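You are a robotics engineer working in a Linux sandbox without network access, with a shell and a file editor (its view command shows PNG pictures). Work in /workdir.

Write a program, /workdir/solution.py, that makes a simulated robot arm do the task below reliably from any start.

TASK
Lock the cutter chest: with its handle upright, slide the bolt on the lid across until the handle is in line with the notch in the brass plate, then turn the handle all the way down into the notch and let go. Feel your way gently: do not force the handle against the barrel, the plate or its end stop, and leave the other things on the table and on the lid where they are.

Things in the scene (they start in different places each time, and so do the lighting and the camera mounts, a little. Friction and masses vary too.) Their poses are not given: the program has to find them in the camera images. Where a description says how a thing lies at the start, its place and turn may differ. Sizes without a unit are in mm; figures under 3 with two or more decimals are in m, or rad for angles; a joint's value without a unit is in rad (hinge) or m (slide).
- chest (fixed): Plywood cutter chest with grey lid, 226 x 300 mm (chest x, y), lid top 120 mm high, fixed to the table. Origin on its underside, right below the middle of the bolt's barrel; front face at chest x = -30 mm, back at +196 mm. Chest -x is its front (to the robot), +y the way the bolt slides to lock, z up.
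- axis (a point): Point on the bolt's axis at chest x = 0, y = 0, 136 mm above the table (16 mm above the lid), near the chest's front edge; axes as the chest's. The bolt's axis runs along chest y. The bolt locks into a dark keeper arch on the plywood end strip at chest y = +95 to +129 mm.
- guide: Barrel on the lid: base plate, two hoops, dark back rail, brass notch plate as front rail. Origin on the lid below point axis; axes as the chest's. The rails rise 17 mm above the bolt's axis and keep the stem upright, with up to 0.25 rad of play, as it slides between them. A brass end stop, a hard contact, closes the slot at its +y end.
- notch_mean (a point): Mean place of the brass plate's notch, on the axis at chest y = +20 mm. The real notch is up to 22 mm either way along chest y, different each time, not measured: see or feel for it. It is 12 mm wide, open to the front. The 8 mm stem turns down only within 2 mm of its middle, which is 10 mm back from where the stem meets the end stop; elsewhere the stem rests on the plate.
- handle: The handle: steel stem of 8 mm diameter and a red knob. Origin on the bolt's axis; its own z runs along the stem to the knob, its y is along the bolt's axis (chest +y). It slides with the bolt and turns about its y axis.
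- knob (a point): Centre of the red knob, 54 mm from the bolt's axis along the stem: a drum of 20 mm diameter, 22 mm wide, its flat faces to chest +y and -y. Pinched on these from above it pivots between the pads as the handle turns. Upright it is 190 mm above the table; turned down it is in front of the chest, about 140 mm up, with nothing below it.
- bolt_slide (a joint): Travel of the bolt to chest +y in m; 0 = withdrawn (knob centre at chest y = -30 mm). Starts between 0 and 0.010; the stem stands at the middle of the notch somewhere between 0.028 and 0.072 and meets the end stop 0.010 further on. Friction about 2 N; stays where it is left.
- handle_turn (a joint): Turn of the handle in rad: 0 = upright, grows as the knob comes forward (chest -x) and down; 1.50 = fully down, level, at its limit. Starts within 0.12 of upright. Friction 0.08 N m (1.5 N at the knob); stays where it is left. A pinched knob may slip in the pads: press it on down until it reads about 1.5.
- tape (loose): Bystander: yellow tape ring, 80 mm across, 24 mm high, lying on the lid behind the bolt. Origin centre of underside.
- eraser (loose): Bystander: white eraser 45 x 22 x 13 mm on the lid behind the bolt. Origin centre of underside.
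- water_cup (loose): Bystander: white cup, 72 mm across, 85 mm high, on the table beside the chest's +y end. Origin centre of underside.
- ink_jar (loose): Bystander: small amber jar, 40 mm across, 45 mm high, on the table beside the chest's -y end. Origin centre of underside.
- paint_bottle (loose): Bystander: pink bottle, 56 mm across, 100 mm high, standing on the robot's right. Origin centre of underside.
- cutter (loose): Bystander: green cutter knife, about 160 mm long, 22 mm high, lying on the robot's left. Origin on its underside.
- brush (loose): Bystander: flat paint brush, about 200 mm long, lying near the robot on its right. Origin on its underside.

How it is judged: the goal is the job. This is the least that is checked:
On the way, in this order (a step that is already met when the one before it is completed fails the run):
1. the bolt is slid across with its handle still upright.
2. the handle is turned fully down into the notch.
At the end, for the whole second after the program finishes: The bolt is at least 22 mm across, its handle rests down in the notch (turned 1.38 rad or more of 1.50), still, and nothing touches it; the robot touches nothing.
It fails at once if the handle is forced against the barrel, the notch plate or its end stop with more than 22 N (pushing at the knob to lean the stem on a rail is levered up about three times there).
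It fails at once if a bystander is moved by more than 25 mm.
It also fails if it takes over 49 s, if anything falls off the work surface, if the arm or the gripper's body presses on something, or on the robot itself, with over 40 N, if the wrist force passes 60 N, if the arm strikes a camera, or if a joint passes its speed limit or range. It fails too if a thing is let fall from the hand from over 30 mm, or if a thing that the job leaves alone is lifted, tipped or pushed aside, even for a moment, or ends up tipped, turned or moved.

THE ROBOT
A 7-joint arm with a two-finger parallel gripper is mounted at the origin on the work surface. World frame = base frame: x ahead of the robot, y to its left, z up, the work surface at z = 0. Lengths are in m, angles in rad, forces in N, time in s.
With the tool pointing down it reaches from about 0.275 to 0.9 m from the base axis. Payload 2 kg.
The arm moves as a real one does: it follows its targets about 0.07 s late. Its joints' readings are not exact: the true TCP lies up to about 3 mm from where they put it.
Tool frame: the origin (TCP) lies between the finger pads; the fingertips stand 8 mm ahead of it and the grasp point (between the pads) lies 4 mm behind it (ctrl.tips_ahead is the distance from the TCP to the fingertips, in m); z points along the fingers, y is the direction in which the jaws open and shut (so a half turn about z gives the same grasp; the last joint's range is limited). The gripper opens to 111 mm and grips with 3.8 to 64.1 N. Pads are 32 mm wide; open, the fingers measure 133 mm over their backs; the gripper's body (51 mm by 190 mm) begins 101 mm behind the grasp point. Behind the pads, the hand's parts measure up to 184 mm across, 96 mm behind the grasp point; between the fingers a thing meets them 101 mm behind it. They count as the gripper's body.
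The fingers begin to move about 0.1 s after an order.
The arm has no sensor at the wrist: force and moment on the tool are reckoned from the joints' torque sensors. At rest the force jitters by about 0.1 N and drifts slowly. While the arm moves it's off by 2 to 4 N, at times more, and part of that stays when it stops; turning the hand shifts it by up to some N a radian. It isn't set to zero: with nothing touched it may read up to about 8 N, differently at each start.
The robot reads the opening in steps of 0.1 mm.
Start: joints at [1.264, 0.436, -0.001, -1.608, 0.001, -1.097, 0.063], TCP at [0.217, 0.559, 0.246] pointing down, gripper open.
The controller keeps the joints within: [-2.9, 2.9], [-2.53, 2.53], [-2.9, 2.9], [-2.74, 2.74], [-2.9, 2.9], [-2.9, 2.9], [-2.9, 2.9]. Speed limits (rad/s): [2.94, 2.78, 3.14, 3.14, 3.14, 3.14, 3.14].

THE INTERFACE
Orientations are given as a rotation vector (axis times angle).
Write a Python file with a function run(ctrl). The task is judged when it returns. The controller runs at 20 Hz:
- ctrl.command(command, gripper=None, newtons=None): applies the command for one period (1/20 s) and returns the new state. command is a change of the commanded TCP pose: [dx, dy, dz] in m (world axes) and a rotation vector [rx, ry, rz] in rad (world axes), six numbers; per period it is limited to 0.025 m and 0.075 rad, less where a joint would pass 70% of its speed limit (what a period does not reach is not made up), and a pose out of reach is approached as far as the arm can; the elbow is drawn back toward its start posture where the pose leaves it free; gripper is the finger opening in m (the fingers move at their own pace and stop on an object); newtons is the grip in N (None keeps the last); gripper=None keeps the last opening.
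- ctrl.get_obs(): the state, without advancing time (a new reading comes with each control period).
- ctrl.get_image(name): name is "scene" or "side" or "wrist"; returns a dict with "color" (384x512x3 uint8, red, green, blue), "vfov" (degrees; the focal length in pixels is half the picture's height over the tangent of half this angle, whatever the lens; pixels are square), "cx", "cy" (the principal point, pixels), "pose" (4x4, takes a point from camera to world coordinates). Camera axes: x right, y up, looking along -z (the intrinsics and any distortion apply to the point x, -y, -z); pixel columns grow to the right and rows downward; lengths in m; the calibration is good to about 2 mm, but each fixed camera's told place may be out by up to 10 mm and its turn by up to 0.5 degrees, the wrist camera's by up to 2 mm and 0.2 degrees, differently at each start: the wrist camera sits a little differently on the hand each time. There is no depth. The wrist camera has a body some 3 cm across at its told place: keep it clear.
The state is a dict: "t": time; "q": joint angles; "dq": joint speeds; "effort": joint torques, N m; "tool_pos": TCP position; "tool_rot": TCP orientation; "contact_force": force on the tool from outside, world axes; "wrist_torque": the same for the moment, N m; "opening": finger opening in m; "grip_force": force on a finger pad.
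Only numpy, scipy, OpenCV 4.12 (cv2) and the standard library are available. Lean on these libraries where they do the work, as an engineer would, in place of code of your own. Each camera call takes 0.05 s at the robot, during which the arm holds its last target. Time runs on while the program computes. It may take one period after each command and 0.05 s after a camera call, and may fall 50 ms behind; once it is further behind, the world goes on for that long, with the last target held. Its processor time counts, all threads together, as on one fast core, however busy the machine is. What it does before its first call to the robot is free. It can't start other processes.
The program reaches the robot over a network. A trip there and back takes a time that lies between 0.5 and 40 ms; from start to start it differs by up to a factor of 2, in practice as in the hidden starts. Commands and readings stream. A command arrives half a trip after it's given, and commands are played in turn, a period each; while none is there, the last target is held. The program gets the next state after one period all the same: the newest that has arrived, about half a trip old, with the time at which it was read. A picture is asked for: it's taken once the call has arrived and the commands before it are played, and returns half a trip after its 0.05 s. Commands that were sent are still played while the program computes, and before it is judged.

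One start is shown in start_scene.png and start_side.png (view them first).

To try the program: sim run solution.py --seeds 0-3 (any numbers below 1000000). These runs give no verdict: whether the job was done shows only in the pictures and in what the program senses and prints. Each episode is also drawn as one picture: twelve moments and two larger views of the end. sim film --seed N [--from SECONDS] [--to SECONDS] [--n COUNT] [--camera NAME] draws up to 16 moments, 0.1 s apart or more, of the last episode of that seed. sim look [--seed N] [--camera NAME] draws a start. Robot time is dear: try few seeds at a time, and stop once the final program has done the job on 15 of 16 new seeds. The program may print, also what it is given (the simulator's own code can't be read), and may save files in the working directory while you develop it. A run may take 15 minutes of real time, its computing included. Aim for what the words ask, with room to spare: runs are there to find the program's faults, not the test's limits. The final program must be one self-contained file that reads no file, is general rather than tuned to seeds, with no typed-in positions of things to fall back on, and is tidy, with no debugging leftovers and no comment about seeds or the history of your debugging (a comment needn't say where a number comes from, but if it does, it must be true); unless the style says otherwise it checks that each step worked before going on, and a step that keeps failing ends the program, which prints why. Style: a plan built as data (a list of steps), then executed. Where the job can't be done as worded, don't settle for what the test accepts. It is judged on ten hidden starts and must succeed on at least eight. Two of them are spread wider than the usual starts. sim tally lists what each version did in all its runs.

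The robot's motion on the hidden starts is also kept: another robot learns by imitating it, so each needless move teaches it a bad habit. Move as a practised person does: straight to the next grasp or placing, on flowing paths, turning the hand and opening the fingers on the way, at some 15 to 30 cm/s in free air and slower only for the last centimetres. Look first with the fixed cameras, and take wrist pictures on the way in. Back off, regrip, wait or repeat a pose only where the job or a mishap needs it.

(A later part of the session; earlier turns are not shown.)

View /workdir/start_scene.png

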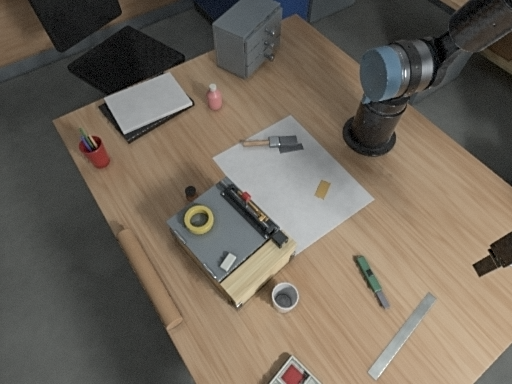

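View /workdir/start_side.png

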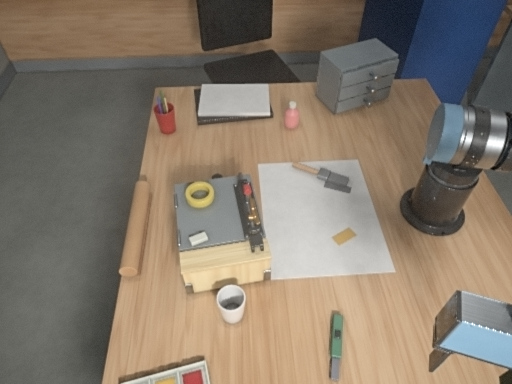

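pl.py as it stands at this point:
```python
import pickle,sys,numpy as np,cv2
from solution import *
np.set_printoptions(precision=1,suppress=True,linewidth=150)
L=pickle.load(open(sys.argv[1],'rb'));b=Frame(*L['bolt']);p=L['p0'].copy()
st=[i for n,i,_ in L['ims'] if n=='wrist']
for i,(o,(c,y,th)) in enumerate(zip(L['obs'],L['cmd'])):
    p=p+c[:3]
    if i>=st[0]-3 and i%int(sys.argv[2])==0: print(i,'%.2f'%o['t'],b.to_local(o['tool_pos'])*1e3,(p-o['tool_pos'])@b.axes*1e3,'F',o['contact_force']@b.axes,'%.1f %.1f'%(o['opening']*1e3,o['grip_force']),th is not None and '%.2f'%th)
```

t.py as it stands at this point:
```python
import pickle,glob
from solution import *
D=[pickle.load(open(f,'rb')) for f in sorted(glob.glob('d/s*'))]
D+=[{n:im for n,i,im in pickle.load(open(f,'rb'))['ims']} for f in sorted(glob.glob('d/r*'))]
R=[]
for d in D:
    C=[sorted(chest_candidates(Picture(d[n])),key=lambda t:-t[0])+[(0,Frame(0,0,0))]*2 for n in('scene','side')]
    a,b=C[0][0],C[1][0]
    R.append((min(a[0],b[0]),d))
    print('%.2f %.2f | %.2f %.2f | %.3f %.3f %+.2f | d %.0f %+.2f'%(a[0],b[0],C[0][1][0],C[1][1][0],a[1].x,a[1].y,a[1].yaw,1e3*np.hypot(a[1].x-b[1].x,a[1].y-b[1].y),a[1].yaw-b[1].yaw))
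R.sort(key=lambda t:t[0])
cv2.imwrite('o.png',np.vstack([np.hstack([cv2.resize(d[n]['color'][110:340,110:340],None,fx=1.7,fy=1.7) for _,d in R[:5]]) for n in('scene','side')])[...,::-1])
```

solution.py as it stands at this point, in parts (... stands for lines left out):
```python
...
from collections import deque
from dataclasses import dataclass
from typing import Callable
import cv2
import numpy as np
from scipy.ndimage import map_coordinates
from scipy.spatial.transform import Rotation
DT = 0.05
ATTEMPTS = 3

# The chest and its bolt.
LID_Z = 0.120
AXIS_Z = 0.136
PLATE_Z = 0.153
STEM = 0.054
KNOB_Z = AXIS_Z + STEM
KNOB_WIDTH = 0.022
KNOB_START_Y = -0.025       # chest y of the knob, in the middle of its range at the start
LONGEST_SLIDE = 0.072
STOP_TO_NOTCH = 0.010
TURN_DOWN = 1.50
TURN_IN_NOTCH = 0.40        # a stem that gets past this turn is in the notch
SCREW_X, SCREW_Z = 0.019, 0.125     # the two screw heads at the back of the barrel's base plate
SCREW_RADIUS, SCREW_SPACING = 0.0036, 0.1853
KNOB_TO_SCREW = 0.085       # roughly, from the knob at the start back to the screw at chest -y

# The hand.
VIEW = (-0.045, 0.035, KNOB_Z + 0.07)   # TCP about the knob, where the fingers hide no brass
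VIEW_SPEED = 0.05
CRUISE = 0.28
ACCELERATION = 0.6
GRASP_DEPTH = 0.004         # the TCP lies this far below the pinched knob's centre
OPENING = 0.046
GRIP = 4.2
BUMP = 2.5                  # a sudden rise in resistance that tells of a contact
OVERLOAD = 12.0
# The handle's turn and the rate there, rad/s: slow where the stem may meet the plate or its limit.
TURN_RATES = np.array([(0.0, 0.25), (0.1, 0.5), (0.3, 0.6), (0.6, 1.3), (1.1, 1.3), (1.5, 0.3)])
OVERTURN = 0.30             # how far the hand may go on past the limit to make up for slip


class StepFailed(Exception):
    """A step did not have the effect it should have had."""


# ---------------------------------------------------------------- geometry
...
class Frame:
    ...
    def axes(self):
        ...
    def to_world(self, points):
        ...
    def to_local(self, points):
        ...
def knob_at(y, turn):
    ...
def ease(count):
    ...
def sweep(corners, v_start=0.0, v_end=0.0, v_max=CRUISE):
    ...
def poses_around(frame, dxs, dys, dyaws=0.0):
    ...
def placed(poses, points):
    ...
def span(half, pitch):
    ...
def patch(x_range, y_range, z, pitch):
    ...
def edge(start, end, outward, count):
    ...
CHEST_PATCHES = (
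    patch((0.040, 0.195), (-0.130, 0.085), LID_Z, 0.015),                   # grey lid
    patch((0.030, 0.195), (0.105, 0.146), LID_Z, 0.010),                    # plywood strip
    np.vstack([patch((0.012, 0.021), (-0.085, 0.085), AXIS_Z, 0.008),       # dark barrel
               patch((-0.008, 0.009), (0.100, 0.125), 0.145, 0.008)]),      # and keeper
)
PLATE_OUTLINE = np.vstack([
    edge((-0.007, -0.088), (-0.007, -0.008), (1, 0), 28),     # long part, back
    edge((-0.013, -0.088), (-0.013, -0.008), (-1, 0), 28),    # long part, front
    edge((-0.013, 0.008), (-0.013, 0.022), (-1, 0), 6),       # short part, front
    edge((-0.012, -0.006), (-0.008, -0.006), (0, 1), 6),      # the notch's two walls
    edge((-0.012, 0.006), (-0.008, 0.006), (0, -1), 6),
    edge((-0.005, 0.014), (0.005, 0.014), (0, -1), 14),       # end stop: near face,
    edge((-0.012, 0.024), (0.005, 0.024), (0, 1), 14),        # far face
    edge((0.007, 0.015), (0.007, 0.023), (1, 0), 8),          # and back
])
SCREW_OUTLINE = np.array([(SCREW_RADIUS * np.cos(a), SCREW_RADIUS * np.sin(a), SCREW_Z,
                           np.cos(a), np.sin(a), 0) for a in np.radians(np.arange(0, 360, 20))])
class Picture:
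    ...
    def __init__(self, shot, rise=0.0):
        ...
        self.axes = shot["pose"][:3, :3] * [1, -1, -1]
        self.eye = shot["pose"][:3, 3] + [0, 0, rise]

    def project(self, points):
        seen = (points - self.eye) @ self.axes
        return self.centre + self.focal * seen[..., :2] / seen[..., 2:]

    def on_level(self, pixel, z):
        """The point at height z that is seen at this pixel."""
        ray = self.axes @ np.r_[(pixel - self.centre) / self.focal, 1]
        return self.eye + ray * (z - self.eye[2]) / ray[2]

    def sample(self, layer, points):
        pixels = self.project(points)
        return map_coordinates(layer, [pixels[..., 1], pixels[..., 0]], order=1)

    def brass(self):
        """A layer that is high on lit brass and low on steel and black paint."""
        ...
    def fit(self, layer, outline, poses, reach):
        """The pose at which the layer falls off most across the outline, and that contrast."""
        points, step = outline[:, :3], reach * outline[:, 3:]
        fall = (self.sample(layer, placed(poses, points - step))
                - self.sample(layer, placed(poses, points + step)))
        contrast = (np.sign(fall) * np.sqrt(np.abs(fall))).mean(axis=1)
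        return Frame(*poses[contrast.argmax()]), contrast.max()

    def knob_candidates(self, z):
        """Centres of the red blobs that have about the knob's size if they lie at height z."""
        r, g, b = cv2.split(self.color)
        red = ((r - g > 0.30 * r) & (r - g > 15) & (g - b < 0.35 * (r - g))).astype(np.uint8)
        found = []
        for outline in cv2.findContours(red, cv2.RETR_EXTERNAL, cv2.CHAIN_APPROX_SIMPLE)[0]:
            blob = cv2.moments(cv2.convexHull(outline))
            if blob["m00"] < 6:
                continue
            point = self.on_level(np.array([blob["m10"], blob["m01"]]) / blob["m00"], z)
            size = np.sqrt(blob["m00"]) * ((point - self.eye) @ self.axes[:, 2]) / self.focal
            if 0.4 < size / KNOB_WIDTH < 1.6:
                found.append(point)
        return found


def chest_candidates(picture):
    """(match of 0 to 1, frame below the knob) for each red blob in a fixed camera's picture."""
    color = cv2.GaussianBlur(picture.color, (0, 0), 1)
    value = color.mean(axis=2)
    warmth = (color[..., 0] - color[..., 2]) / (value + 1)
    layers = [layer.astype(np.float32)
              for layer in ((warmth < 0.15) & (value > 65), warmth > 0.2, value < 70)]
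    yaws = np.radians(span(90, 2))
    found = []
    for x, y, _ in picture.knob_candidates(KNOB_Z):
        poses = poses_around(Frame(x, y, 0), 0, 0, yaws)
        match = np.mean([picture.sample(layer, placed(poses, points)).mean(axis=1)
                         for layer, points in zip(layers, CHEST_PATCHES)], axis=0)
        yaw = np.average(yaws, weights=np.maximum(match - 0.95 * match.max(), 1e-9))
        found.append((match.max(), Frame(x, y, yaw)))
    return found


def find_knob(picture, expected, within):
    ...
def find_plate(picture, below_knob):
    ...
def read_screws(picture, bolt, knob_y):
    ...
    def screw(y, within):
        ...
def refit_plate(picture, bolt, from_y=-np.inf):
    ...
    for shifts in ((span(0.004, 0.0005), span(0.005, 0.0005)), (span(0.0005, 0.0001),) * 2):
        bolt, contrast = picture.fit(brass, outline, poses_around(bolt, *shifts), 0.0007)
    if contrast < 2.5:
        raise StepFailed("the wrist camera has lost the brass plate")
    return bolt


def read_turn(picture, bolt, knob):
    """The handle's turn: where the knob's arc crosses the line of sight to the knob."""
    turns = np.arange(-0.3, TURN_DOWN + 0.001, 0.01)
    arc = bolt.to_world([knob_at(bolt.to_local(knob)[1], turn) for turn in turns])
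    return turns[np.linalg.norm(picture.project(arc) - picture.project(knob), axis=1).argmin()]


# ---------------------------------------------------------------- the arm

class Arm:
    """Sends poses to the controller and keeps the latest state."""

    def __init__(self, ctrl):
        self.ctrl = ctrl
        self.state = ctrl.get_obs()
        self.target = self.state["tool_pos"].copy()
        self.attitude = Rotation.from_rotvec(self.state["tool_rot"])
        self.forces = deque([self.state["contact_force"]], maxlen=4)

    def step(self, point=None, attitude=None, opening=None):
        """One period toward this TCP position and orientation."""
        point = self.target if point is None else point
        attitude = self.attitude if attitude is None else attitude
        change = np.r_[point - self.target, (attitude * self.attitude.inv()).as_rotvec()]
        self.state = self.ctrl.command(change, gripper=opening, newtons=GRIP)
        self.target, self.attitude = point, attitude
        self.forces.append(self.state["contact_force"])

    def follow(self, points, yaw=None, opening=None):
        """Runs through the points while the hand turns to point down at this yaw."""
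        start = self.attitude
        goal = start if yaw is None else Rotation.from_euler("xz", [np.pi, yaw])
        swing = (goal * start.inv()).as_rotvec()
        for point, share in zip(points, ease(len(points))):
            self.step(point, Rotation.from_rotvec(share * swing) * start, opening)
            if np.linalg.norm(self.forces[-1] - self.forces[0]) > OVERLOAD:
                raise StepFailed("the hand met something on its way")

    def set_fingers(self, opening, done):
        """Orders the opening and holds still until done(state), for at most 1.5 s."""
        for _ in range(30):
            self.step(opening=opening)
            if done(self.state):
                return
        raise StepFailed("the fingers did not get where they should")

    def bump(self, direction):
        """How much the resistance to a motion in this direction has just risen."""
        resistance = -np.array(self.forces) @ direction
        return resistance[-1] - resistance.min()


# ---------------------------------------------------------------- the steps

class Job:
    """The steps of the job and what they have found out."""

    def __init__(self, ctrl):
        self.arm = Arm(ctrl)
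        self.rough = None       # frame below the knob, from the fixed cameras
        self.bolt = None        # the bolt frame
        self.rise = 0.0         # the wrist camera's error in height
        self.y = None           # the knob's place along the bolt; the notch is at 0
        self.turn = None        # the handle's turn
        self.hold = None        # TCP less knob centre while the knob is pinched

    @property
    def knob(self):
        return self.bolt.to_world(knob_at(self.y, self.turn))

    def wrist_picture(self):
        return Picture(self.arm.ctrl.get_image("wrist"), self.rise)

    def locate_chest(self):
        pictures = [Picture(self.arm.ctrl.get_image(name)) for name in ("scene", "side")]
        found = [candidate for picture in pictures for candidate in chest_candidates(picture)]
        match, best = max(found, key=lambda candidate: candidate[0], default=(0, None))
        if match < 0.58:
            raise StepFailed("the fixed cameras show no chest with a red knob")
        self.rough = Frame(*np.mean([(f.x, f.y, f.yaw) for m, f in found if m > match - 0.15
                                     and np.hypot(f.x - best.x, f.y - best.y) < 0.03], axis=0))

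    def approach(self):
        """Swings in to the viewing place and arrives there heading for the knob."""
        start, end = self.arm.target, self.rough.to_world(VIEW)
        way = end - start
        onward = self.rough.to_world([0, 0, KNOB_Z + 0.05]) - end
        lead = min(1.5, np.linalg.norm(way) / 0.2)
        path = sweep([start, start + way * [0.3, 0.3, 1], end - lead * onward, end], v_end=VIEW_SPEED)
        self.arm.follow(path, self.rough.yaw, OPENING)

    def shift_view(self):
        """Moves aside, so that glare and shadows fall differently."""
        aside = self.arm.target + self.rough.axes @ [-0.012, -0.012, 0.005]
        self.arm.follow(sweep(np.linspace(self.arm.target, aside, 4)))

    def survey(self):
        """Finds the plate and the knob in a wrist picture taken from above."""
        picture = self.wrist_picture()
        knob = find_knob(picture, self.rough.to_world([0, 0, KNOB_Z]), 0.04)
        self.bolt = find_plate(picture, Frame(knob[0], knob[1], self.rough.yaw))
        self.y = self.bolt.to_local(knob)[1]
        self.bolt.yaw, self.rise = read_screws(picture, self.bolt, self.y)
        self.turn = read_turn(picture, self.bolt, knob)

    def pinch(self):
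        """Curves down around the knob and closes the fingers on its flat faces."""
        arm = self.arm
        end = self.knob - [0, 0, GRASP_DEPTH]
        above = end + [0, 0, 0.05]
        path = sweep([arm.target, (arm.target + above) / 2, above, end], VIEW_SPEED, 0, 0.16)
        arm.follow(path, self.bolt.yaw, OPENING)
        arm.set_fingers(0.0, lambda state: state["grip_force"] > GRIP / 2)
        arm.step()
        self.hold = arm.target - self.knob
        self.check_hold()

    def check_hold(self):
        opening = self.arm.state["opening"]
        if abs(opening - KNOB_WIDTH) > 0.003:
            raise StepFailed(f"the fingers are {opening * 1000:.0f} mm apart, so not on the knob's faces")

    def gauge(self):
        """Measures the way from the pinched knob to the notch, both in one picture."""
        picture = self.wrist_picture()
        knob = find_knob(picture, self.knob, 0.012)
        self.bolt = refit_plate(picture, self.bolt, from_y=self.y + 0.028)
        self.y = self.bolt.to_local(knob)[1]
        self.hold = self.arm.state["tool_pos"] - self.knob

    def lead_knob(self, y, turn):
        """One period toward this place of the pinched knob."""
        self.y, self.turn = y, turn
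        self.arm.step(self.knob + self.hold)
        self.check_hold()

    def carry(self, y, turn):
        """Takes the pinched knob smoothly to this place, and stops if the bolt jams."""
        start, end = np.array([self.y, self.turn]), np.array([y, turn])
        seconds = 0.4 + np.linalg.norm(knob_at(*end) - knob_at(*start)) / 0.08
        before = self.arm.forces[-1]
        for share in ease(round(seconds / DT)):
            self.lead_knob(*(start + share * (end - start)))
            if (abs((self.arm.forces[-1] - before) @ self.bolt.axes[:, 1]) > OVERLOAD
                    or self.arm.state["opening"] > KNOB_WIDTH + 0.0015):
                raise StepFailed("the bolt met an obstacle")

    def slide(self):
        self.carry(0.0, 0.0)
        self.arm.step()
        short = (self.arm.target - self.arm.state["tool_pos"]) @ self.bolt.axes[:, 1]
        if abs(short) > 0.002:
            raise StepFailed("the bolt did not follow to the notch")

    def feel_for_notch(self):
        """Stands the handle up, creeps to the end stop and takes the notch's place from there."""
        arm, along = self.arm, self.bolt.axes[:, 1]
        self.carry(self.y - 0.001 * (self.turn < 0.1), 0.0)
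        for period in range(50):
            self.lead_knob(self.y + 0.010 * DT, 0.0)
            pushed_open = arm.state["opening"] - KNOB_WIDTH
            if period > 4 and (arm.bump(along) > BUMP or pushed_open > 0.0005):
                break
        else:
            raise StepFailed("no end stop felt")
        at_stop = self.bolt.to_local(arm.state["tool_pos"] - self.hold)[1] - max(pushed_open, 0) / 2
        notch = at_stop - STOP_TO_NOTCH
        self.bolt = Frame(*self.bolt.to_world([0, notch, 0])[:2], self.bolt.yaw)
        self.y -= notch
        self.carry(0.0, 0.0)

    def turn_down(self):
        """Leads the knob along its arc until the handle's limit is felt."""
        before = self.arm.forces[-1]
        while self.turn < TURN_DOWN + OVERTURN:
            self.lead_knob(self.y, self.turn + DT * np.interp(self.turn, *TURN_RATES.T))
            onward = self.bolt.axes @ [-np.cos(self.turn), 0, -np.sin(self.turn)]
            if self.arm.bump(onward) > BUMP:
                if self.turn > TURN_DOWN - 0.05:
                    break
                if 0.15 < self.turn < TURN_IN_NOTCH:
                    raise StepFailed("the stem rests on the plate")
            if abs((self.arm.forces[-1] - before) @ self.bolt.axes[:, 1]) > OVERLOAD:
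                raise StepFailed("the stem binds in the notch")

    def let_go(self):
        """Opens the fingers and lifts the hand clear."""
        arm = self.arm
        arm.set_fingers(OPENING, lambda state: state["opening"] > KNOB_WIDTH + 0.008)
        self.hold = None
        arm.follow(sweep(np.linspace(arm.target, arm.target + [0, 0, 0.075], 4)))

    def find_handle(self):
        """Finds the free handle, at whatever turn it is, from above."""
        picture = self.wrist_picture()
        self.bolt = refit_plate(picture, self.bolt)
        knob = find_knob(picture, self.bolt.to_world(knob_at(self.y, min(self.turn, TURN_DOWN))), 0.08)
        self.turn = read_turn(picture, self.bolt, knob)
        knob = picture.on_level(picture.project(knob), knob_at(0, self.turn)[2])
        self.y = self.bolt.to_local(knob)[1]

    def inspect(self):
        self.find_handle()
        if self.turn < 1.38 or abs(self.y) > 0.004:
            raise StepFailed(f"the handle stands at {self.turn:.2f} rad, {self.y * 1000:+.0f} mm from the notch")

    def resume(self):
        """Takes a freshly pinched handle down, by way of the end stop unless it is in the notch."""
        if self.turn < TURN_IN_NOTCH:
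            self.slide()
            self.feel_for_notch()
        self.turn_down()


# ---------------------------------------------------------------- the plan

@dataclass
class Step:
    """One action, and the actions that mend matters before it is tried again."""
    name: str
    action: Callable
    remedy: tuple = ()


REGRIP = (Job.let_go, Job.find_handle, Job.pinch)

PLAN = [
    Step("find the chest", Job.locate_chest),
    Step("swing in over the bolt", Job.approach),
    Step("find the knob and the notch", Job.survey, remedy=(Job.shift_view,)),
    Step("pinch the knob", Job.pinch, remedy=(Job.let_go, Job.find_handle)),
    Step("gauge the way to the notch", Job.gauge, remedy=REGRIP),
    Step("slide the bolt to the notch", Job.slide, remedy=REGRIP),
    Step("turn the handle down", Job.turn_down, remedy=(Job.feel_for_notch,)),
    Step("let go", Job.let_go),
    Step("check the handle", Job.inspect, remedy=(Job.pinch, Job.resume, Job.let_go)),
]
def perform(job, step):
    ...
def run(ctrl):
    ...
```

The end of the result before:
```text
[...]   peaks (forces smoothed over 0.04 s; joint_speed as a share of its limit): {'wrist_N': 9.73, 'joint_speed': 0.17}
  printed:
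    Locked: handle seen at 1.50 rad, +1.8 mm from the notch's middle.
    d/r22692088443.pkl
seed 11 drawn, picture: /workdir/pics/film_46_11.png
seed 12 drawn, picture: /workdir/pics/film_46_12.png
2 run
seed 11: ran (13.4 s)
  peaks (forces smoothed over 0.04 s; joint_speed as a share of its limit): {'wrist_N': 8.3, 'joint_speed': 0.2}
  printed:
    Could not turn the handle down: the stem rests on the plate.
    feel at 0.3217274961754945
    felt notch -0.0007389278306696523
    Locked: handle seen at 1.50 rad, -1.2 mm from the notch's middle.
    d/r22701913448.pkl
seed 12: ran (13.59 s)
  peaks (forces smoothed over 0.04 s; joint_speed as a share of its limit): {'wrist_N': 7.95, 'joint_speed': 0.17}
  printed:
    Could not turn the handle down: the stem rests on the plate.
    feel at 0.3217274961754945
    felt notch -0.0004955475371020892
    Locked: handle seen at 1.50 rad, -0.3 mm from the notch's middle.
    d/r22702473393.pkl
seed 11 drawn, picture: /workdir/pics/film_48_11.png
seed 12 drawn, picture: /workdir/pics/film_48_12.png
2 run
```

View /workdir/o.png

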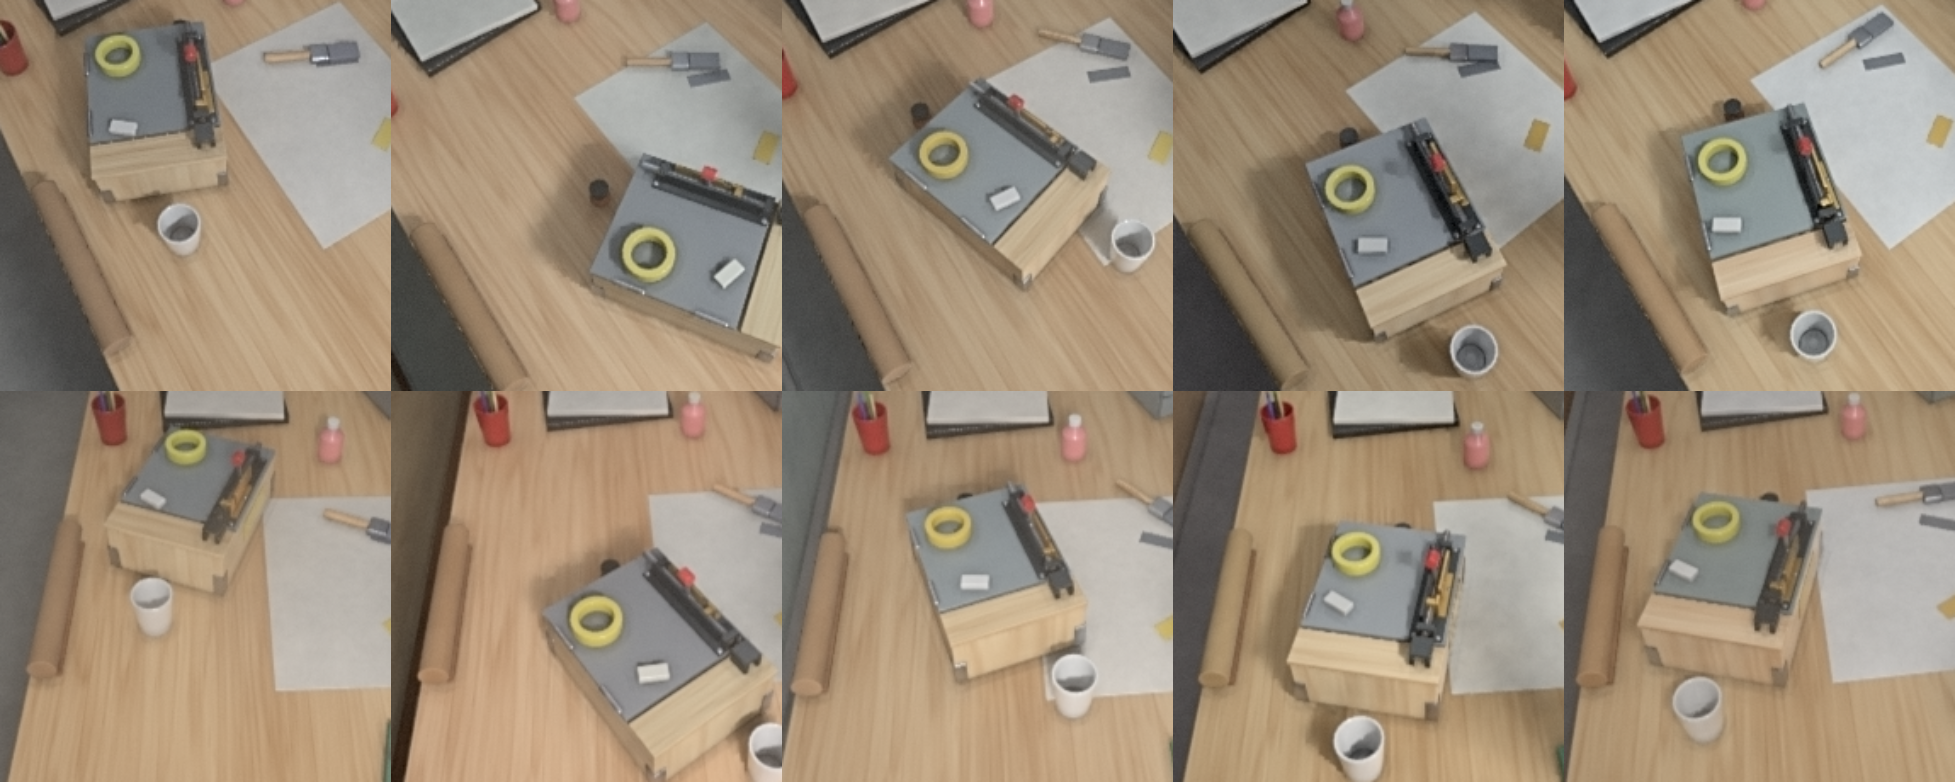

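```bash
cd /workdir; cat > t2.py <<'E'
import pickle,glob
from solution import *
a=np.radians(np.arange(0,360,15))
def size(p,k):
    r,g,b=cv2.split(p.color);red=((r - g > 0.30 * r) & (r - g > 15) & (g - b < 0.35 * (r - g))).astype(np.uint8)
    u=p.project(k);c=min([c for c in cv2.findContours(red,0,2)[0] if cv2.contourArea(c)>100],key=lambda c:np.linalg.norm(c[:,0].mean(0)-u))
    return np.sqrt(cv2.contourArea(cv2.convexHull(c)))*((k-p.eye)@p.axes[:,2])/p.focal*1e3
for f in sorted(glob.glob('old/r*')+glob.glob('d/r*')):
    L=pickle.load(open(f,'rb'));b=Frame(*L['bolt']);W=[Picture(im) for n,i,im in L['ims'] if n=='wrist']
    print(f,'%.1f %.1f %.1f'%tuple(size(W[j],find_knob(W[j],b.to_world(e),.06)) for j,e in((0,[0,-.05,.19]),(1,[0,-.05,.19]),(-1,knob_at(0,1.5)))))
E
python3 t2.py; python3 pl.py d/r22701913448.pkl 1 | awk '$1>100 && $1<175'; python3 pl.py d/r22692612664.pkl 2 | awk '$1>95 && $1<160'
```

```text
d/r22692088443.pkl 21.6 20.1 20.6
d/r22692612664.pkl 20.0 19.6 19.6
d/r22701913448.pkl 20.0 19.6 19.8
d/r22702473393.pkl 21.6 20.1 20.2
old/r22406790952.pkl 21.1 20.1 19.9
old/r22406843684.pkl 20.6 19.0 19.1
old/r22616389897.pkl 21.4 20.3 19.7
old/r22616397957.pkl 22.1 20.3 20.2
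old/r22616402662.pkl 21.6 20.4 19.2
old/r22617103198.pkl 22.0 19.8 19.8
old/r22625472083.pkl 21.0 20.0 19.0
old/r22625697704.pkl 20.9 19.0 19.2
101 5.37 [ -0.1  -3.1 185.9] [-2.7 -1.  -0.2] F [-3.4  0.2 -2.8] 22.0 4.2 0.06
102 5.42 [ -1.1  -3.1 185.9] [-2.7 -1.  -0.3] F [-3.3  0.7 -3.1] 22.0 4.2 0.08
103 5.47 [ -2.3  -3.1 185.9] [-2.7 -1.  -0.4] F [-3.3  1.  -3.5] 22.0 4.2 0.10
104 5.52 [ -3.6  -3.1 185.8] [-2.7 -1.  -0.5] F [-3.2  1.6 -3.4] 22.0 4.2 0.13
105 5.57 [ -5.   -3.1 185.8] [-2.8 -1.  -0.6] F [-3.   1.8 -2.8] 22.0 4.2 0.15
106 5.62 [ -6.3  -3.1 185.6] [-2.8 -1.  -0.7] F [-3.   2.6 -2. ] 22.0 4.2 0.18
107 5.67 [ -7.7  -3.2 185.5] [-2.8 -0.9 -0.8] F [-3.   2.7 -1.4] 22.0 4.2 0.21
108 5.72 [ -9.2  -3.4 185.3] [-2.9 -0.7 -1. ] F [-2.7  2.7 -0.8] 22.0 4.2 0.23
109 5.77 [-10.6  -3.6 185. ] [-2.9 -0.5 -1. ] F [-2.5  2.7  0.3] 22.0 4.2 0.26
110 5.82 [-12.   -3.9 184.6] [-3.  -0.2 -1.1] F [-2.7  2.8  1.1] 22.0 4.2 0.29
111 5.87 [-13.2  -3.8 184.3] [-3.4 -0.3 -1.3] F [-1.   3.   2.5] 22.0 4.2 0.32
112 5.92 [-14.   -3.8 184. ] [-2.3 -0.3 -0.9] F [0.1 3.1 2.7] 22.0 4.2 0.32
113 5.97 [-14.9  -3.5 183.8] [-0.5 -0.6 -0.5] F [ 0.4  3.2 -1.6] 22.0 4.2 0.30
114 6.02 [-15.3  -3.2 183.8] [ 1.2 -0.9 -0. ] F [-0.8  2.5 -1.3] 22.0 4.2 0.27
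115 6.07 [-15.3  -3.2 183.8] [ 2.9 -0.9  0.4] F [-2.   3.5 -3.1] 22.0 4.2 0.24
116 6.12 [-15.1  -3.3 183.9] [ 4.8 -0.8  0.8] F [-4.   4.2 -8.2] 22.0 4.2 0.20
117 6.17 [-14.4  -3.4 184.1] [ 6.2 -0.7  1. ] F [-6.9  4.7 -4.7] 22.0 4.2 0.16
118 6.22 [-12.5  -3.7 184.6] [ 6.7 -0.4  0.8] F [-8.7  3.4 -1.8] 22.0 4.2 0.12
119 6.27 [ -9.8  -4.2 185.1] [6.  0.1 0.5] F [-9.3  2.7 -0.6] 22.0 4.2 0.08
120 6.32 [ -6.7  -4.5 185.4] [4.7 0.4 0.3] F [-9.5  2.4 -0.5] 22.0 4.2 0.05
121 6.37 [ -3.9  -4.6 185.6] [3.3 0.5 0.1] F [-8.9  2.5 -0.1] 22.0 4.2 0.02
122 6.42 [ -1.7  -4.7 185.7] [2.  0.5 0.1] F [-8.6  2.9  0.6] 22.0 4.2 0.01
123 6.47 [ -0.2  -4.7 185.6] [0.7 0.6 0.2] F [-8.5  2.8  1. ] 22.0 4.2 0.00
124 6.52 [  0.6  -4.7 185.6] [-0.1  1.1  0.2] F [-8.6  2.8  1.4] 22.0 4.2 0.00
125 6.57 [  0.9  -4.7 185.5] [-0.3  1.5  0.2] F [-8.8  1.5  3.8] 22.0 4.2 0.00
126 6.62 [  0.9  -4.6 185.5] [-0.4  2.   0.3] F [-8.6 -0.   6. ] 22.0 4.2 0.00
127 6.67 [  0.9  -4.5 185.5] [-0.3  2.4  0.3] F [-8.4 -1.2  6.3] 22.0 4.2 0.00
128 6.72 [  0.9  -4.1 185.5] [-0.4  2.5  0.3] F [-8.1 -1.3  6.3] 22.1 4.2 0.00
129 6.77 [  0.9  -3.6 185.5] [-0.4  2.5  0.3] F [-8.2 -1.4  5.9] 22.1 4.2 0.00
130 6.82 [  0.9  -3.  185.5] [-0.4  2.4  0.3] F [-8.3 -1.1  5.3] 22.1 4.2 0.00
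131 6.87 [  0.9  -2.5 185.5] [-0.4  2.4  0.3] F [-8.1 -1.2  5.2] 22.1 4.2 0.00
132 6.92 [  0.9  -2.  185.5] [-0.4  2.4  0.3] F [-7.9 -0.8  5.2] 22.1 4.2 0.00
133 6.97 [  0.9  -1.5 185.5] [-0.4  2.4  0.3] F [-7.9 -0.9  5.2] 22.1 4.2 0.00
134 7.02 [  0.9  -1.  185.5] [-0.4  2.4  0.3] F [-8.1 -1.2  5.4] 22.1 4.2 0.00
135 7.07 [  0.9  -0.5 185.5] [-0.4  2.4  0.3] F [-8.2 -0.9  5.4] 22.1 4.2 0.00
136 7.12 [  1.    0.  185.5] [-0.4  2.4  0.3] F [-8.1 -1.   5.3] 22.1 4.2 0.00
137 7.17 [  1.    0.5 185.5] [-0.4  2.4  0.3] F [-8.2 -1.2  5.5] 22.1 4.2 0.00
138 7.22 [  1.    1.  185.5] [-0.4  2.4  0.3] F [-8.4 -1.3  5.4] 22.1 4.2 0.00
139 7.27 [  1.    1.5 185.5] [-0.4  2.4  0.3] F [-8.3 -1.1  5.5] 22.1 4.2 0.00
140 7.32 [  1.    2.  185.5] [-0.4  2.4  0.3] F [-8.3 -1.3  5.7] 22.1 4.2 0.00
141 7.37 [  1.    2.5 185.5] [-0.4  2.4  0.3] F [-8.  -1.2  5.5] 22.0 4.2 0.00
142 7.42 [  1.    3.  185.5] [-0.4  2.4  0.3] F [-7.9 -1.4  5.8] 22.0 4.2 0.00
143 7.47 [  1.    3.5 185.5] [-0.4  2.4  0.3] F [-7.8 -1.5  5.8] 22.0 4.2 0.00
144 7.52 [  1.    4.  185.5] [-0.4  2.4  0.3] F [-7.7 -1.5  5.8] 22.0 4.2 0.00
145 7.57 [  1.    4.5 185.5] [-0.5  2.4  0.3] F [-7.7 -1.6  5.7] 22.0 4.2 0.00
146 7.62 [  1.    5.  185.5] [-0.5  2.4  0.3] F [-7.4 -1.6  5.5] 22.0 4.2 0.00
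147 7.67 [  1.    5.5 185.5] [-0.5  2.4  0.3] F [-7.5 -1.5  5.4] 22.0 4.2 0.00
148 7.72 [  1.    6.  185.5] [-0.5  2.4  0.3] F [-7.5 -1.4  5.2] 22.0 4.2 0.00
149 7.77 [  1.    6.5 185.5] [-0.5  2.4  0.3] F [-7.1 -1.8  4.8] 22.0 4.2 0.00
150 7.82 [  1.    7.  185.5] [-0.5  2.4  0.3] F [-6.9 -1.7  4.1] 22.0 4.2 0.00
151 7.87 [  1.    7.5 185.5] [-0.5  2.4  0.3] F [-6.8 -1.5  3.4] 22.0 4.2 0.00
152 7.92 [  1.    8.  185.5] [-0.5  2.4  0.3] F [-6.7 -1.6  3.2] 22.0 4.2 0.00
153 7.97 [  1.    8.5 185.5] [-0.5  2.4  0.3] F [-6.7 -1.6  2.8] 22.0 4.2 0.00
154 8.02 [  1.    9.  185.5] [-0.5  2.4  0.3] F [-6.6 -1.9  2.4] 22.0 4.2 0.00
155 8.07 [  1.    9.7 185.5] [-0.5  2.2  0.3] F [-5.9 -1.8  1.8] 22.0 4.2 0.00
156 8.12 [  1.   10.1 185.5] [-0.5  2.2  0.2] F [-5.1 -4.9  1.4] 22.0 4.2 0.00
157 8.17 [  1.   10.2 185.5] [-0.4  2.   0.2] F [-4.4 -5.5  2.2] 22.0 4.2 0.00
158 8.22 [  1.   10.2 185.5] [-0.5  1.2  0.3] F [-5.1 -5.3  3.8] 22.1 4.2 0.00
159 8.27 [  1.   10.1 185.5] [-0.5  0.1  0.2] F [-6.5 -4.1  1.7] 22.0 4.2 0.00
160 8.32 [  1.   10.  185.6] [-0.5 -1.2  0.2] F [-6.  -0.2  0.3] 22.0 4.2 0.00
161 8.37 [  1.   10.  185.5] [-0.5 -2.8  0.2] F [-6.4  1.7  0.4] 22.0 4.2 0.00
162 8.42 [  1.    9.6 185.6] [-0.5 -4.2  0.2] F [-6.1  3.1 -1.4] 22.0 4.2 0.00
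163 8.47 [  1.    8.2 185.6] [-0.5 -4.5  0.2] F [-5.2  3.5 -3.4] 22.0 4.2 0.00
164 8.52 [  1.    6.3 185.6] [-0.4 -4.   0.2] F [-4.3  3.3 -4.9] 22.0 4.2 0.00
165 8.57 [  0.9   4.3 185.6] [-0.4 -3.2  0.2] F [-4.6  3.3 -6. ] 22.0 4.2 0.00
166 8.62 [  0.9   2.5 185.7] [-0.3 -2.1  0.1] F [-4.8  3.4 -6.8] 22.0 4.2 0.00
167 8.67 [  0.8   1.  185.7] [-0.3 -0.8  0.1] F [-4.8  3.  -7.4] 22.0 4.2 0.00
168 8.72 [  0.8   0.1 185.7] [-0.9  0.   0.1] F [-5.   3.  -7.7] 22.0 4.2 0.01
169 8.77 [  0.7  -0.1 185.7] [-1.6  0.3  0.1] F [-4.4  2.9 -6.8] 22.0 4.2 0.03
170 8.82 [  0.4  -0.1 185.7] [-2.1  0.2  0.1] F [-4.   2.9 -6.1] 22.0 4.2 0.04
171 8.87 [ -0.2  -0.1 185.7] [-2.5  0.2 -0. ] F [-3.8  2.9 -5.6] 22.0 4.2 0.06
172 8.92 [ -1.1  -0.1 185.7] [-2.7  0.2 -0.1] F [-3.4  2.8 -5.5] 22.0 4.2 0.08
173 8.97 [ -2.2  -0.1 185.8] [-2.8  0.2 -0.3] F [-3.6  2.6 -5.1] 22.0 4.2 0.10
174 9.02 [ -3.5  -0.1 185.7] [-2.9  0.2 -0.4] F [-3.2  1.8 -4.5] 22.0 4.2 0.13
96 5.12 [  0.7   1.  185.9] [-0.3  2.4 -0.2] F [-4.9 -1.8 -6.6] 22.0 4.2 -0.00
98 5.22 [  0.7   4.6 185.9] [-0.2  0.  -0.2] F [-3.9 -2.  -6.1] 22.0 4.2 0.00
100 5.32 [  0.7   5.9 185.8] [-0.9 -1.3 -0. ] F [-5.5 -1.6  2.6] 22.0 4.2 0.01
102 5.42 [  0.4   5.9 185.9] [-2.3 -1.3 -0.1] F [-3.4 -0.2 -2. ] 22.0 4.2 0.04
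104 5.52 [ -1.2   5.9 185.9] [-2.7 -1.2 -0.3] F [-3.3  1.5 -3. ] 22.0 4.2 0.08
106 5.62 [ -3.8   5.9 185.8] [-2.7 -1.2 -0.5] F [-2.9  2.6 -2.7] 22.0 4.2 0.13
108 5.72 [ -6.5   5.6 185.6] [-2.7 -1.  -0.7] F [-2.6  2.8 -2. ] 22.0 4.2 0.18
110 5.82 [ -9.3   5.1 185.2] [-2.8 -0.4 -0.9] F [-2.4  2.7 -0.5] 22.0 4.2 0.23
112 5.92 [-12.    4.5 184.6] [-3.1  0.1 -1.1] F [-1.4  1.7  1.5] 22.0 4.2 0.29
114 6.02 [-14.9   3.7 183.8] [-3.4  0.9 -1.3] F [-1.7  0.   2.4] 22.0 4.2 0.35
116 6.12 [-18.8   2.8 182.3] [-3.3  1.9 -1.5] F [-3.2 -3.4  2.7] 22.0 4.2 0.43
118 6.22 [-23.6   2.4 180.2] [-3.1  2.3 -1.7] F [-4.3 -4.5  2.5] 22.0 4.2 0.53
120 6.32 [-28.8   2.3 177.4] [-3.3  2.3 -2.5] F [-4.9 -5.   2. ] 22.1 4.2 0.65
122 6.42 [-34.3   2.4 173.7] [-3.1  2.3 -3.4] F [-4.5 -4.3  2.1] 22.0 4.2 0.78
124 6.52 [-39.9   2.5 169. ] [-2.2  2.2 -3.9] F [-5.3 -4.   1.9] 22.0 4.2 0.91
126 6.62 [-44.6   2.5 164. ] [-1.5  2.1 -4.8] F [-5.5 -4.1  1.6] 22.0 4.2 1.04
128 6.72 [-48.4   2.6 158.7] [-0.8  2.1 -5.7] F [-6.6 -4.   0.9] 22.0 4.2 1.17
130 6.82 [-51.6   2.6 152.6] [ 0.4  2.  -4.9] F [-8.5 -4.   0.8] 22.0 4.2 1.27
132 6.92 [-53.8   2.6 146.8] [ 1.5  2.  -3.4] F [-7.4 -4.2  0.6] 22.1 4.2 1.35
134 7.02 [-55.2   2.7 142.4] [ 2.2  2.  -2.3] F [-8.1 -5.   0.8] 22.1 4.2 1.42
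136 7.12 [-55.9   2.7 139.2] [ 2.6  2.  -1.7] F [-8.1 -4.9  0.7] 22.1 4.2 1.46
138 7.22 [-56.3   2.7 136.8] [ 2.9  2.  -1.3] F [-8.5 -5.6  0.9] 22.1 4.2 1.50
140 7.32 [-56.5   2.7 135. ] [ 3.1  1.9 -1. ] F [-8.3 -5.9  1.1] 22.1 4.2 1.53
142 7.42 [-56.7   2.7 133.4] [ 3.2  2.  -1. ] F [-8.3 -5.8  1.3] 22.1 4.2 1.56
144 7.52 [-56.8   2.7 131.8] [ 3.3  2.  -1.1] F [-8.3 -5.9  1.2] 22.1 4.2 1.59
146 7.62 [-56.6   2.7 130.4] [ 3.2  1.9 -0.5] F [-8.5 -6.4  6.4] 22.1 4.2 1.61
148 7.72 [-55.9   3.5 129.8] [2.4 1.2 0.1] F [-6.3  1.3 -1.2] 25.4 0.0 1.61
150 7.82 [-55.2   5.4 129.5] [ 1.7 -0.8  1.4] F [-5.9  0.2 -2. ] 42.5 0.0 1.61
152 7.92 [-55.    5.1 130.4] [ 1.6 -0.4  6.9] F [-5.7  0.6 -2.9] 45.5 0.0 1.61
154 8.02 [-55.1   4.4 137.2] [ 1.7  0.2 12.5] F [-6.3  0.3 -3.5] 46.0 0.0 1.61
156 8.12 [-54.5   4.7 151.5] [ 1.  -0.  14.5] F [-5.1  0.8 -1.7] 46.0 0.0 1.61
158 8.22 [-53.5   5.2 169.1] [ 0.  -0.5 10.6] F [-5.2  0.5 -1.9] 46.0 0.0 1.61
```

```bash
cd /workdir; python3 - <<'E'
s=open('solution.py').read()
def rep(a,b):
    global s
    assert s.count(a)==1,a
    s=s.replace(a,b)
def between(a,b,new):
    global s
    i=s.index(a);j=s.index(b,i);s=s[:i]+new+s[j:]
between("    def knob_candidates","def chest_candidates",'''    def red_blobs(self):
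        """(centre, square root of the area) in pixels for each red blob."""
        r, g, b = cv2.split(self.color)
        red = ((r - g > 0.30 * r) & (r - g > 15) & (g - b < 0.35 * (r - g))).astype(np.uint8)
        outlines, _ = cv2.findContours(red, cv2.RETR_EXTERNAL, cv2.CHAIN_APPROX_SIMPLE)
        hulls = [cv2.moments(cv2.convexHull(outline)) for outline in outlines]
        return [(np.array([m["m10"], m["m01"]]) / m["m00"], np.sqrt(m["m00"])) for m in hulls if m["m00"] >= 6]

    def measure(self, blob, z):
        """The place and size that the blob has if it lies at height z."""
        pixel, width = blob
        ray = self.axes @ np.r_[(pixel - self.centre) / self.focal, 1]
        depth = (z - self.eye[2]) / ray[2]
        return self.eye + np.multiply.outer(depth, ray), width * depth / self.focal

    def knob_candidates(self, z):
        """Centres of the red blobs that have about the knob's size if they lie at height z."""
        measured = [self.measure(blob, z) for blob in self.red_blobs()]
        return [point for point, size in measured if 0.45 < size / KNOB_SIZE < 1.75]


''')
between("    def on_level","    def sample","")
rep("KNOB_WIDTH = 0.022\n","KNOB_WIDTH = 0.022\nKNOB_SIZE = 0.020           # square root of the area that the knob shows to a camera\n")
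rep('''    layers = [layer.astype(np.float32)
              for layer in ((warmth < 0.15) & (value > 65), warmth > 0.2, value < 70)]
''','''    shade = value / np.median(value)
    layers = [layer.astype(np.float32)
              for layer in ((warmth < 0.15) & (shade > 0.5), warmth > 0.2, shade < 0.6)]
''')
between("def read_turn","# ---------------------------------------------------------------- the arm",'''def read_handle(picture, bolt, least_turn=-0.3):
    """The knob's place along the bolt and the handle's turn.

    The knob lies where its line of sight crosses its arc; its size tells two crossings apart.
    """
    turns = np.arange(least_turn, TURN_DOWN + 0.1, 0.005)
    readings = []
    for blob in picture.red_blobs():
        points, sizes = picture.measure(blob, AXIS_Z + STEM * np.cos(turns))
        x, y, _ = bolt.to_local(points).T
        misfit = np.hypot(x + STEM * np.sin(turns), sizes - KNOB_SIZE)
        best = misfit.argmin()
        if misfit[best] < 0.006 and -LONGEST_SLIDE - 0.015 < y[best] < STOP_TO_NOTCH + 0.015:
            readings.append((misfit[best], y[best], min(turns[best], TURN_DOWN)))
    if not readings:
        raise StepFailed("the wrist camera does not see the knob on its arc")
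    return min(readings)[1:]


''')
rep('''        self.y = self.bolt.to_local(knob)[1]
        self.bolt.yaw, self.rise = read_screws(picture, self.bolt, self.y)
        self.turn = read_turn(picture, self.bolt, knob)
''','''        self.y, self.turn = read_handle(picture, self.bolt)
        self.bolt.yaw, self.rise = read_screws(picture, self.bolt, self.y)
''')
rep("KNOB_Z]), 0.04)","KNOB_Z]), 0.05)")
rep("f.y - best.y) < 0.03","f.y - best.y) < 0.05")
rep("TURN_IN_NOTCH = 0.40 ","TURN_IN_NOTCH = 0.45 ")
rep("is pinched\n\n","is pinched\n        self.limit_felt = False\n\n")
between("    def check_hold","    def gauge",'''    def holds_knob(self):
        return self.hold is not None and abs(self.arm.state["opening"] - KNOB_WIDTH) < 0.003

    def check_hold(self):
        if not self.holds_knob():
            raise StepFailed("the fingers are not on the knob's faces")

    def regain_hold(self):
        """Pinches the knob anew if it has left the pads."""
        if not self.holds_knob():
            self.let_go()
            self.find_handle()
            self.pinch()

''')
between("    def carry","# ---------------------------------------------------------------- the plan",'''    def reached_y(self):
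        """The knob's place along the bolt by the arm's own reading, which lags the order."""
        return self.bolt.to_local(self.arm.state["tool_pos"] - self.hold)[1]

    def carry(self, y, turn):
        """Takes the pinched knob smoothly to this place, and stops if the bolt runs into something."""
        start, end = np.array([self.y, self.turn]), np.array([y, turn])
        seconds = 0.4 + np.linalg.norm(knob_at(*end) - knob_at(*start)) / 0.08
        onward = np.sign(y - self.y) * self.bolt.axes[:, 1]
        for share in ease(round(seconds / DT)):
            self.lead_knob(*(start + share * (end - start)))
            if self.arm.bump(onward) > 2.5 * BUMP:
                raise StepFailed("the bolt met an obstacle")

    def slide(self):
        self.carry(0.0, 0.0)
        self.arm.step()
        if abs(self.reached_y()) > 0.003:
            raise StepFailed("the bolt did not follow to the notch")

    def feel_for_notch(self):
        """Stands the handle up, creeps to the end stop and takes the notch's place from there."""
        arm = self.arm
        self.carry(self.reached_y() - 0.002, 0.0)
        under_way = self.y + 0.003      # up to here the rise in force is the bolt's own friction
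        while self.y < under_way or (arm.bump(self.bolt.axes[:, 1]) < BUMP
                                     and arm.state["opening"] < KNOB_WIDTH + 0.0005):
            if self.y > STOP_TO_NOTCH + 0.015:
                raise StepFailed("no end stop felt")
            self.lead_knob(self.y + CREEP * DT, 0.0)
        notch = self.reached_y() - (arm.state["opening"] - KNOB_WIDTH) / 2 - STOP_TO_NOTCH
        self.bolt = Frame(*self.bolt.to_world([0, notch, 0])[:2], self.bolt.yaw)
        self.y -= notch
        self.slide()

    def turn_down(self):
        """Leads the knob along its arc, and on a little, until the handle's limit is felt."""
        before = self.arm.forces[-1]
        self.limit_felt = False
        while self.turn < TURN_DOWN + OVERTURN[not self.limit_felt]:
            self.lead_knob(self.y, self.turn + DT * np.interp(self.turn, *TURN_RATES.T))
            onward = self.bolt.axes @ [-np.cos(self.turn), 0, -np.sin(self.turn)]
            if self.arm.bump(onward) > BUMP:
                if 0.15 < self.turn < TURN_IN_NOTCH:
                    raise StepFailed("the stem rests on the plate")
                self.limit_felt = self.turn > TURN_DOWN
            if abs((self.arm.forces[-1] - before) @ self.bolt.axes[:, 1]) > OVERLOAD:
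                raise StepFailed("the stem binds in the notch")

    def let_go(self):
        """Opens the fingers and lifts the hand clear."""
        arm = self.arm
        self.hold = None
        arm.set_fingers(OPENING, lambda state: state["opening"] > KNOB_WIDTH + 0.008)
        clear = np.r_[arm.target[:2], min(arm.target[2] + 0.075, VIEW[2])]
        arm.follow(sweep(np.linspace(arm.target, clear, 4)))

    def find_handle(self):
        """Finds the free handle from above; once its limit was felt, it is sought low on its arc."""
        picture = self.wrist_picture()
        self.bolt = refit_plate(picture, self.bolt)
        self.y, self.turn = read_handle(picture, self.bolt, 1.2 if self.limit_felt else -0.3)

    def inspect(self):
        self.find_handle()
        if self.turn < 1.38 or abs(self.y) > 0.004:
            raise StepFailed(f"the handle is at {self.turn:.2f} rad, {self.y * 1000:+.0f} mm from the notch")

    def resume(self):
        """Takes a freshly pinched handle down, by way of the end stop unless it is in the notch."""
        if self.turn < TURN_IN_NOTCH:
            self.feel_for_notch()
        self.turn_down()


''')
rep("OVERTURN[not self.limit_felt]","(LEAST_OVERTURN if self.limit_felt else MOST_OVERTURN)")
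rep("OVERTURN = 0.30             # how far the hand may go on past the limit to make up for slip\n","LEAST_OVERTURN, MOST_OVERTURN = 0.06, 0.30      # the hand's way past the limit, to make up for slip\n")
rep("ACCELERATION = 0.6\n","CREEP = 0.010\nACCELERATION = 0.6\n")
rep('''REGRIP = (Job.let_go, Job.find_handle, Job.pinch)
''','''BY_FEEL = (Job.regain_hold, Job.feel_for_notch)
''')
rep("Job.gauge, remedy=REGRIP","Job.gauge, remedy=(Job.let_go, Job.find_handle, Job.pinch)")
rep("Job.slide, remedy=REGRIP","Job.slide, remedy=BY_FEEL")
rep("remedy=(Job.feel_for_notch,)","remedy=BY_FEEL")
rep("remedy=(Job.pinch, Job.resume","remedy=(Job.find_handle, Job.pinch, Job.resume") if 0 else None
open('solution.py','w').write(s)
E
sed -i "s#glob.glob('d/r\*')#glob.glob('old/r2262*')+glob.glob('old/r22617*')#" t.py; python3 t.py | sort | awk 'NR<8'; python3 t.py | sort -k2 | head -4;  python3 t.py | sort -k4 | tail -2; python3 t.py | awk '{print $NF}' | sort -n | tr '\n' ' '
cat > t2.py <<'E'
import pickle,glob
from solution import *
for f in sorted(glob.glob('old/r*')+glob.glob('d/r*')):
    L=pickle.load(open(f,'rb'));b=Frame(*L['bolt']);W=[Picture(im) for n,i,im in L['ims'] if n=='wrist']
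    b0=find_plate(W[0],Frame(*find_knob(W[0],b.to_world([0,-.05,.19]),.05)[:2],b.yaw));b2=refit_plate(W[-1],b if 'd/' not in f[:2] else b0)
    print(f,np.round([read_handle(W[0],b0),read_handle(W[-1],b2),read_handle(W[-1],b2,1.2)],4).tolist())
E
python3 t2.py
```

```text
0.72 0.81 | 0.39 0.35 | 0.543 -0.056 +0.35 | d 11 +0.04
0.74 0.80 | 0.42 0.34 | 0.560 -0.051 -0.41 | d 14 -0.01
0.79 0.88 | 0.40 0.35 | 0.568 0.017 +0.00 | d 11 +0.01
0.80 0.68 | 0.46 0.34 | 0.520 0.126 +0.57 | d 16 -0.07
0.81 0.86 | 0.21 0.34 | 0.490 0.110 -0.15 | d 5 -0.01
0.82 0.81 | 0.20 0.34 | 0.525 -0.082 -0.03 | d 22 -0.00
0.82 0.87 | 0.39 0.37 | 0.538 0.072 -0.25 | d 3 -0.02
0.83 0.57 | 0.32 0.34 | 0.593 -0.151 -0.36 | d 9 -0.06
0.85 0.59 | 0.42 0.33 | 0.594 0.036 -0.30 | d 16 -0.02
0.80 0.68 | 0.46 0.34 | 0.520 0.126 +0.57 | d 16 -0.07
0.89 0.69 | 0.20 0.38 | 0.560 0.081 -0.24 | d 7 -0.06
0.86 0.83 | 0.46 0.34 | 0.556 -0.050 -0.28 | d 31 -0.02
0.93 0.89 | 0.50 0.34 | 0.512 -0.218 +0.19 | d 11 -0.01
-0.07 -0.06 -0.06 -0.06 -0.05 -0.05 -0.04 -0.03 -0.03 -0.02 -0.02 -0.02 -0.02 -0.02 -0.02 -0.01 -0.01 -0.01 -0.01 -0.01 -0.01 -0.01 -0.01 -0.01 -0.01 +0.00 +0.00 +0.00 +0.01 +0.01 +0.02 +0.02 +0.04 -0.00 -0.00 d/r22692088443.pkl [[-0.061, -0.11], [0.0015, 1.49], [0.0015, 1.49]]
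d/r22692612664.pkl [[-0.0238, -0.01], [0.0012, 1.49], [0.0012, 1.49]]
d/r22701913448.pkl [[-0.0238, -0.01], [-0.0012, 1.5], [-0.0012, 1.5]]
d/r22702473393.pkl [[-0.061, -0.11], [-0.0008, 1.5], [-0.0008, 1.5]]
old/r22406790952.pkl [[-0.0492, -0.075], [-0.0002, 1.5], [-0.0002, 1.5]]
old/r22406843684.pkl [[-0.0646, -0.06], [-0.0011, 1.5], [-0.0011, 1.5]]
old/r22616389897.pkl [[-0.0385, -0.005], [-0.001, 1.475], [-0.001, 1.475]]
old/r22616397957.pkl [[-0.0462, -0.09], [-0.0006, 1.5], [-0.0006, 1.5]]
old/r22616402662.pkl [[-0.0275, 0.04], [-0.001, 1.5], [-0.001, 1.5]]
old/r22617103198.pkl [[-0.0313, -0.11], [-0.0006, 1.5], [-0.0006, 1.5]]
old/r22625472083.pkl [[-0.0603, -0.055], [-0.0006, 1.5], [-0.0006, 1.5]]
old/r22625697704.pkl [[-0.0428, -0.07], [-0.0005, 1.5], [-0.0005, 1.5]]
```

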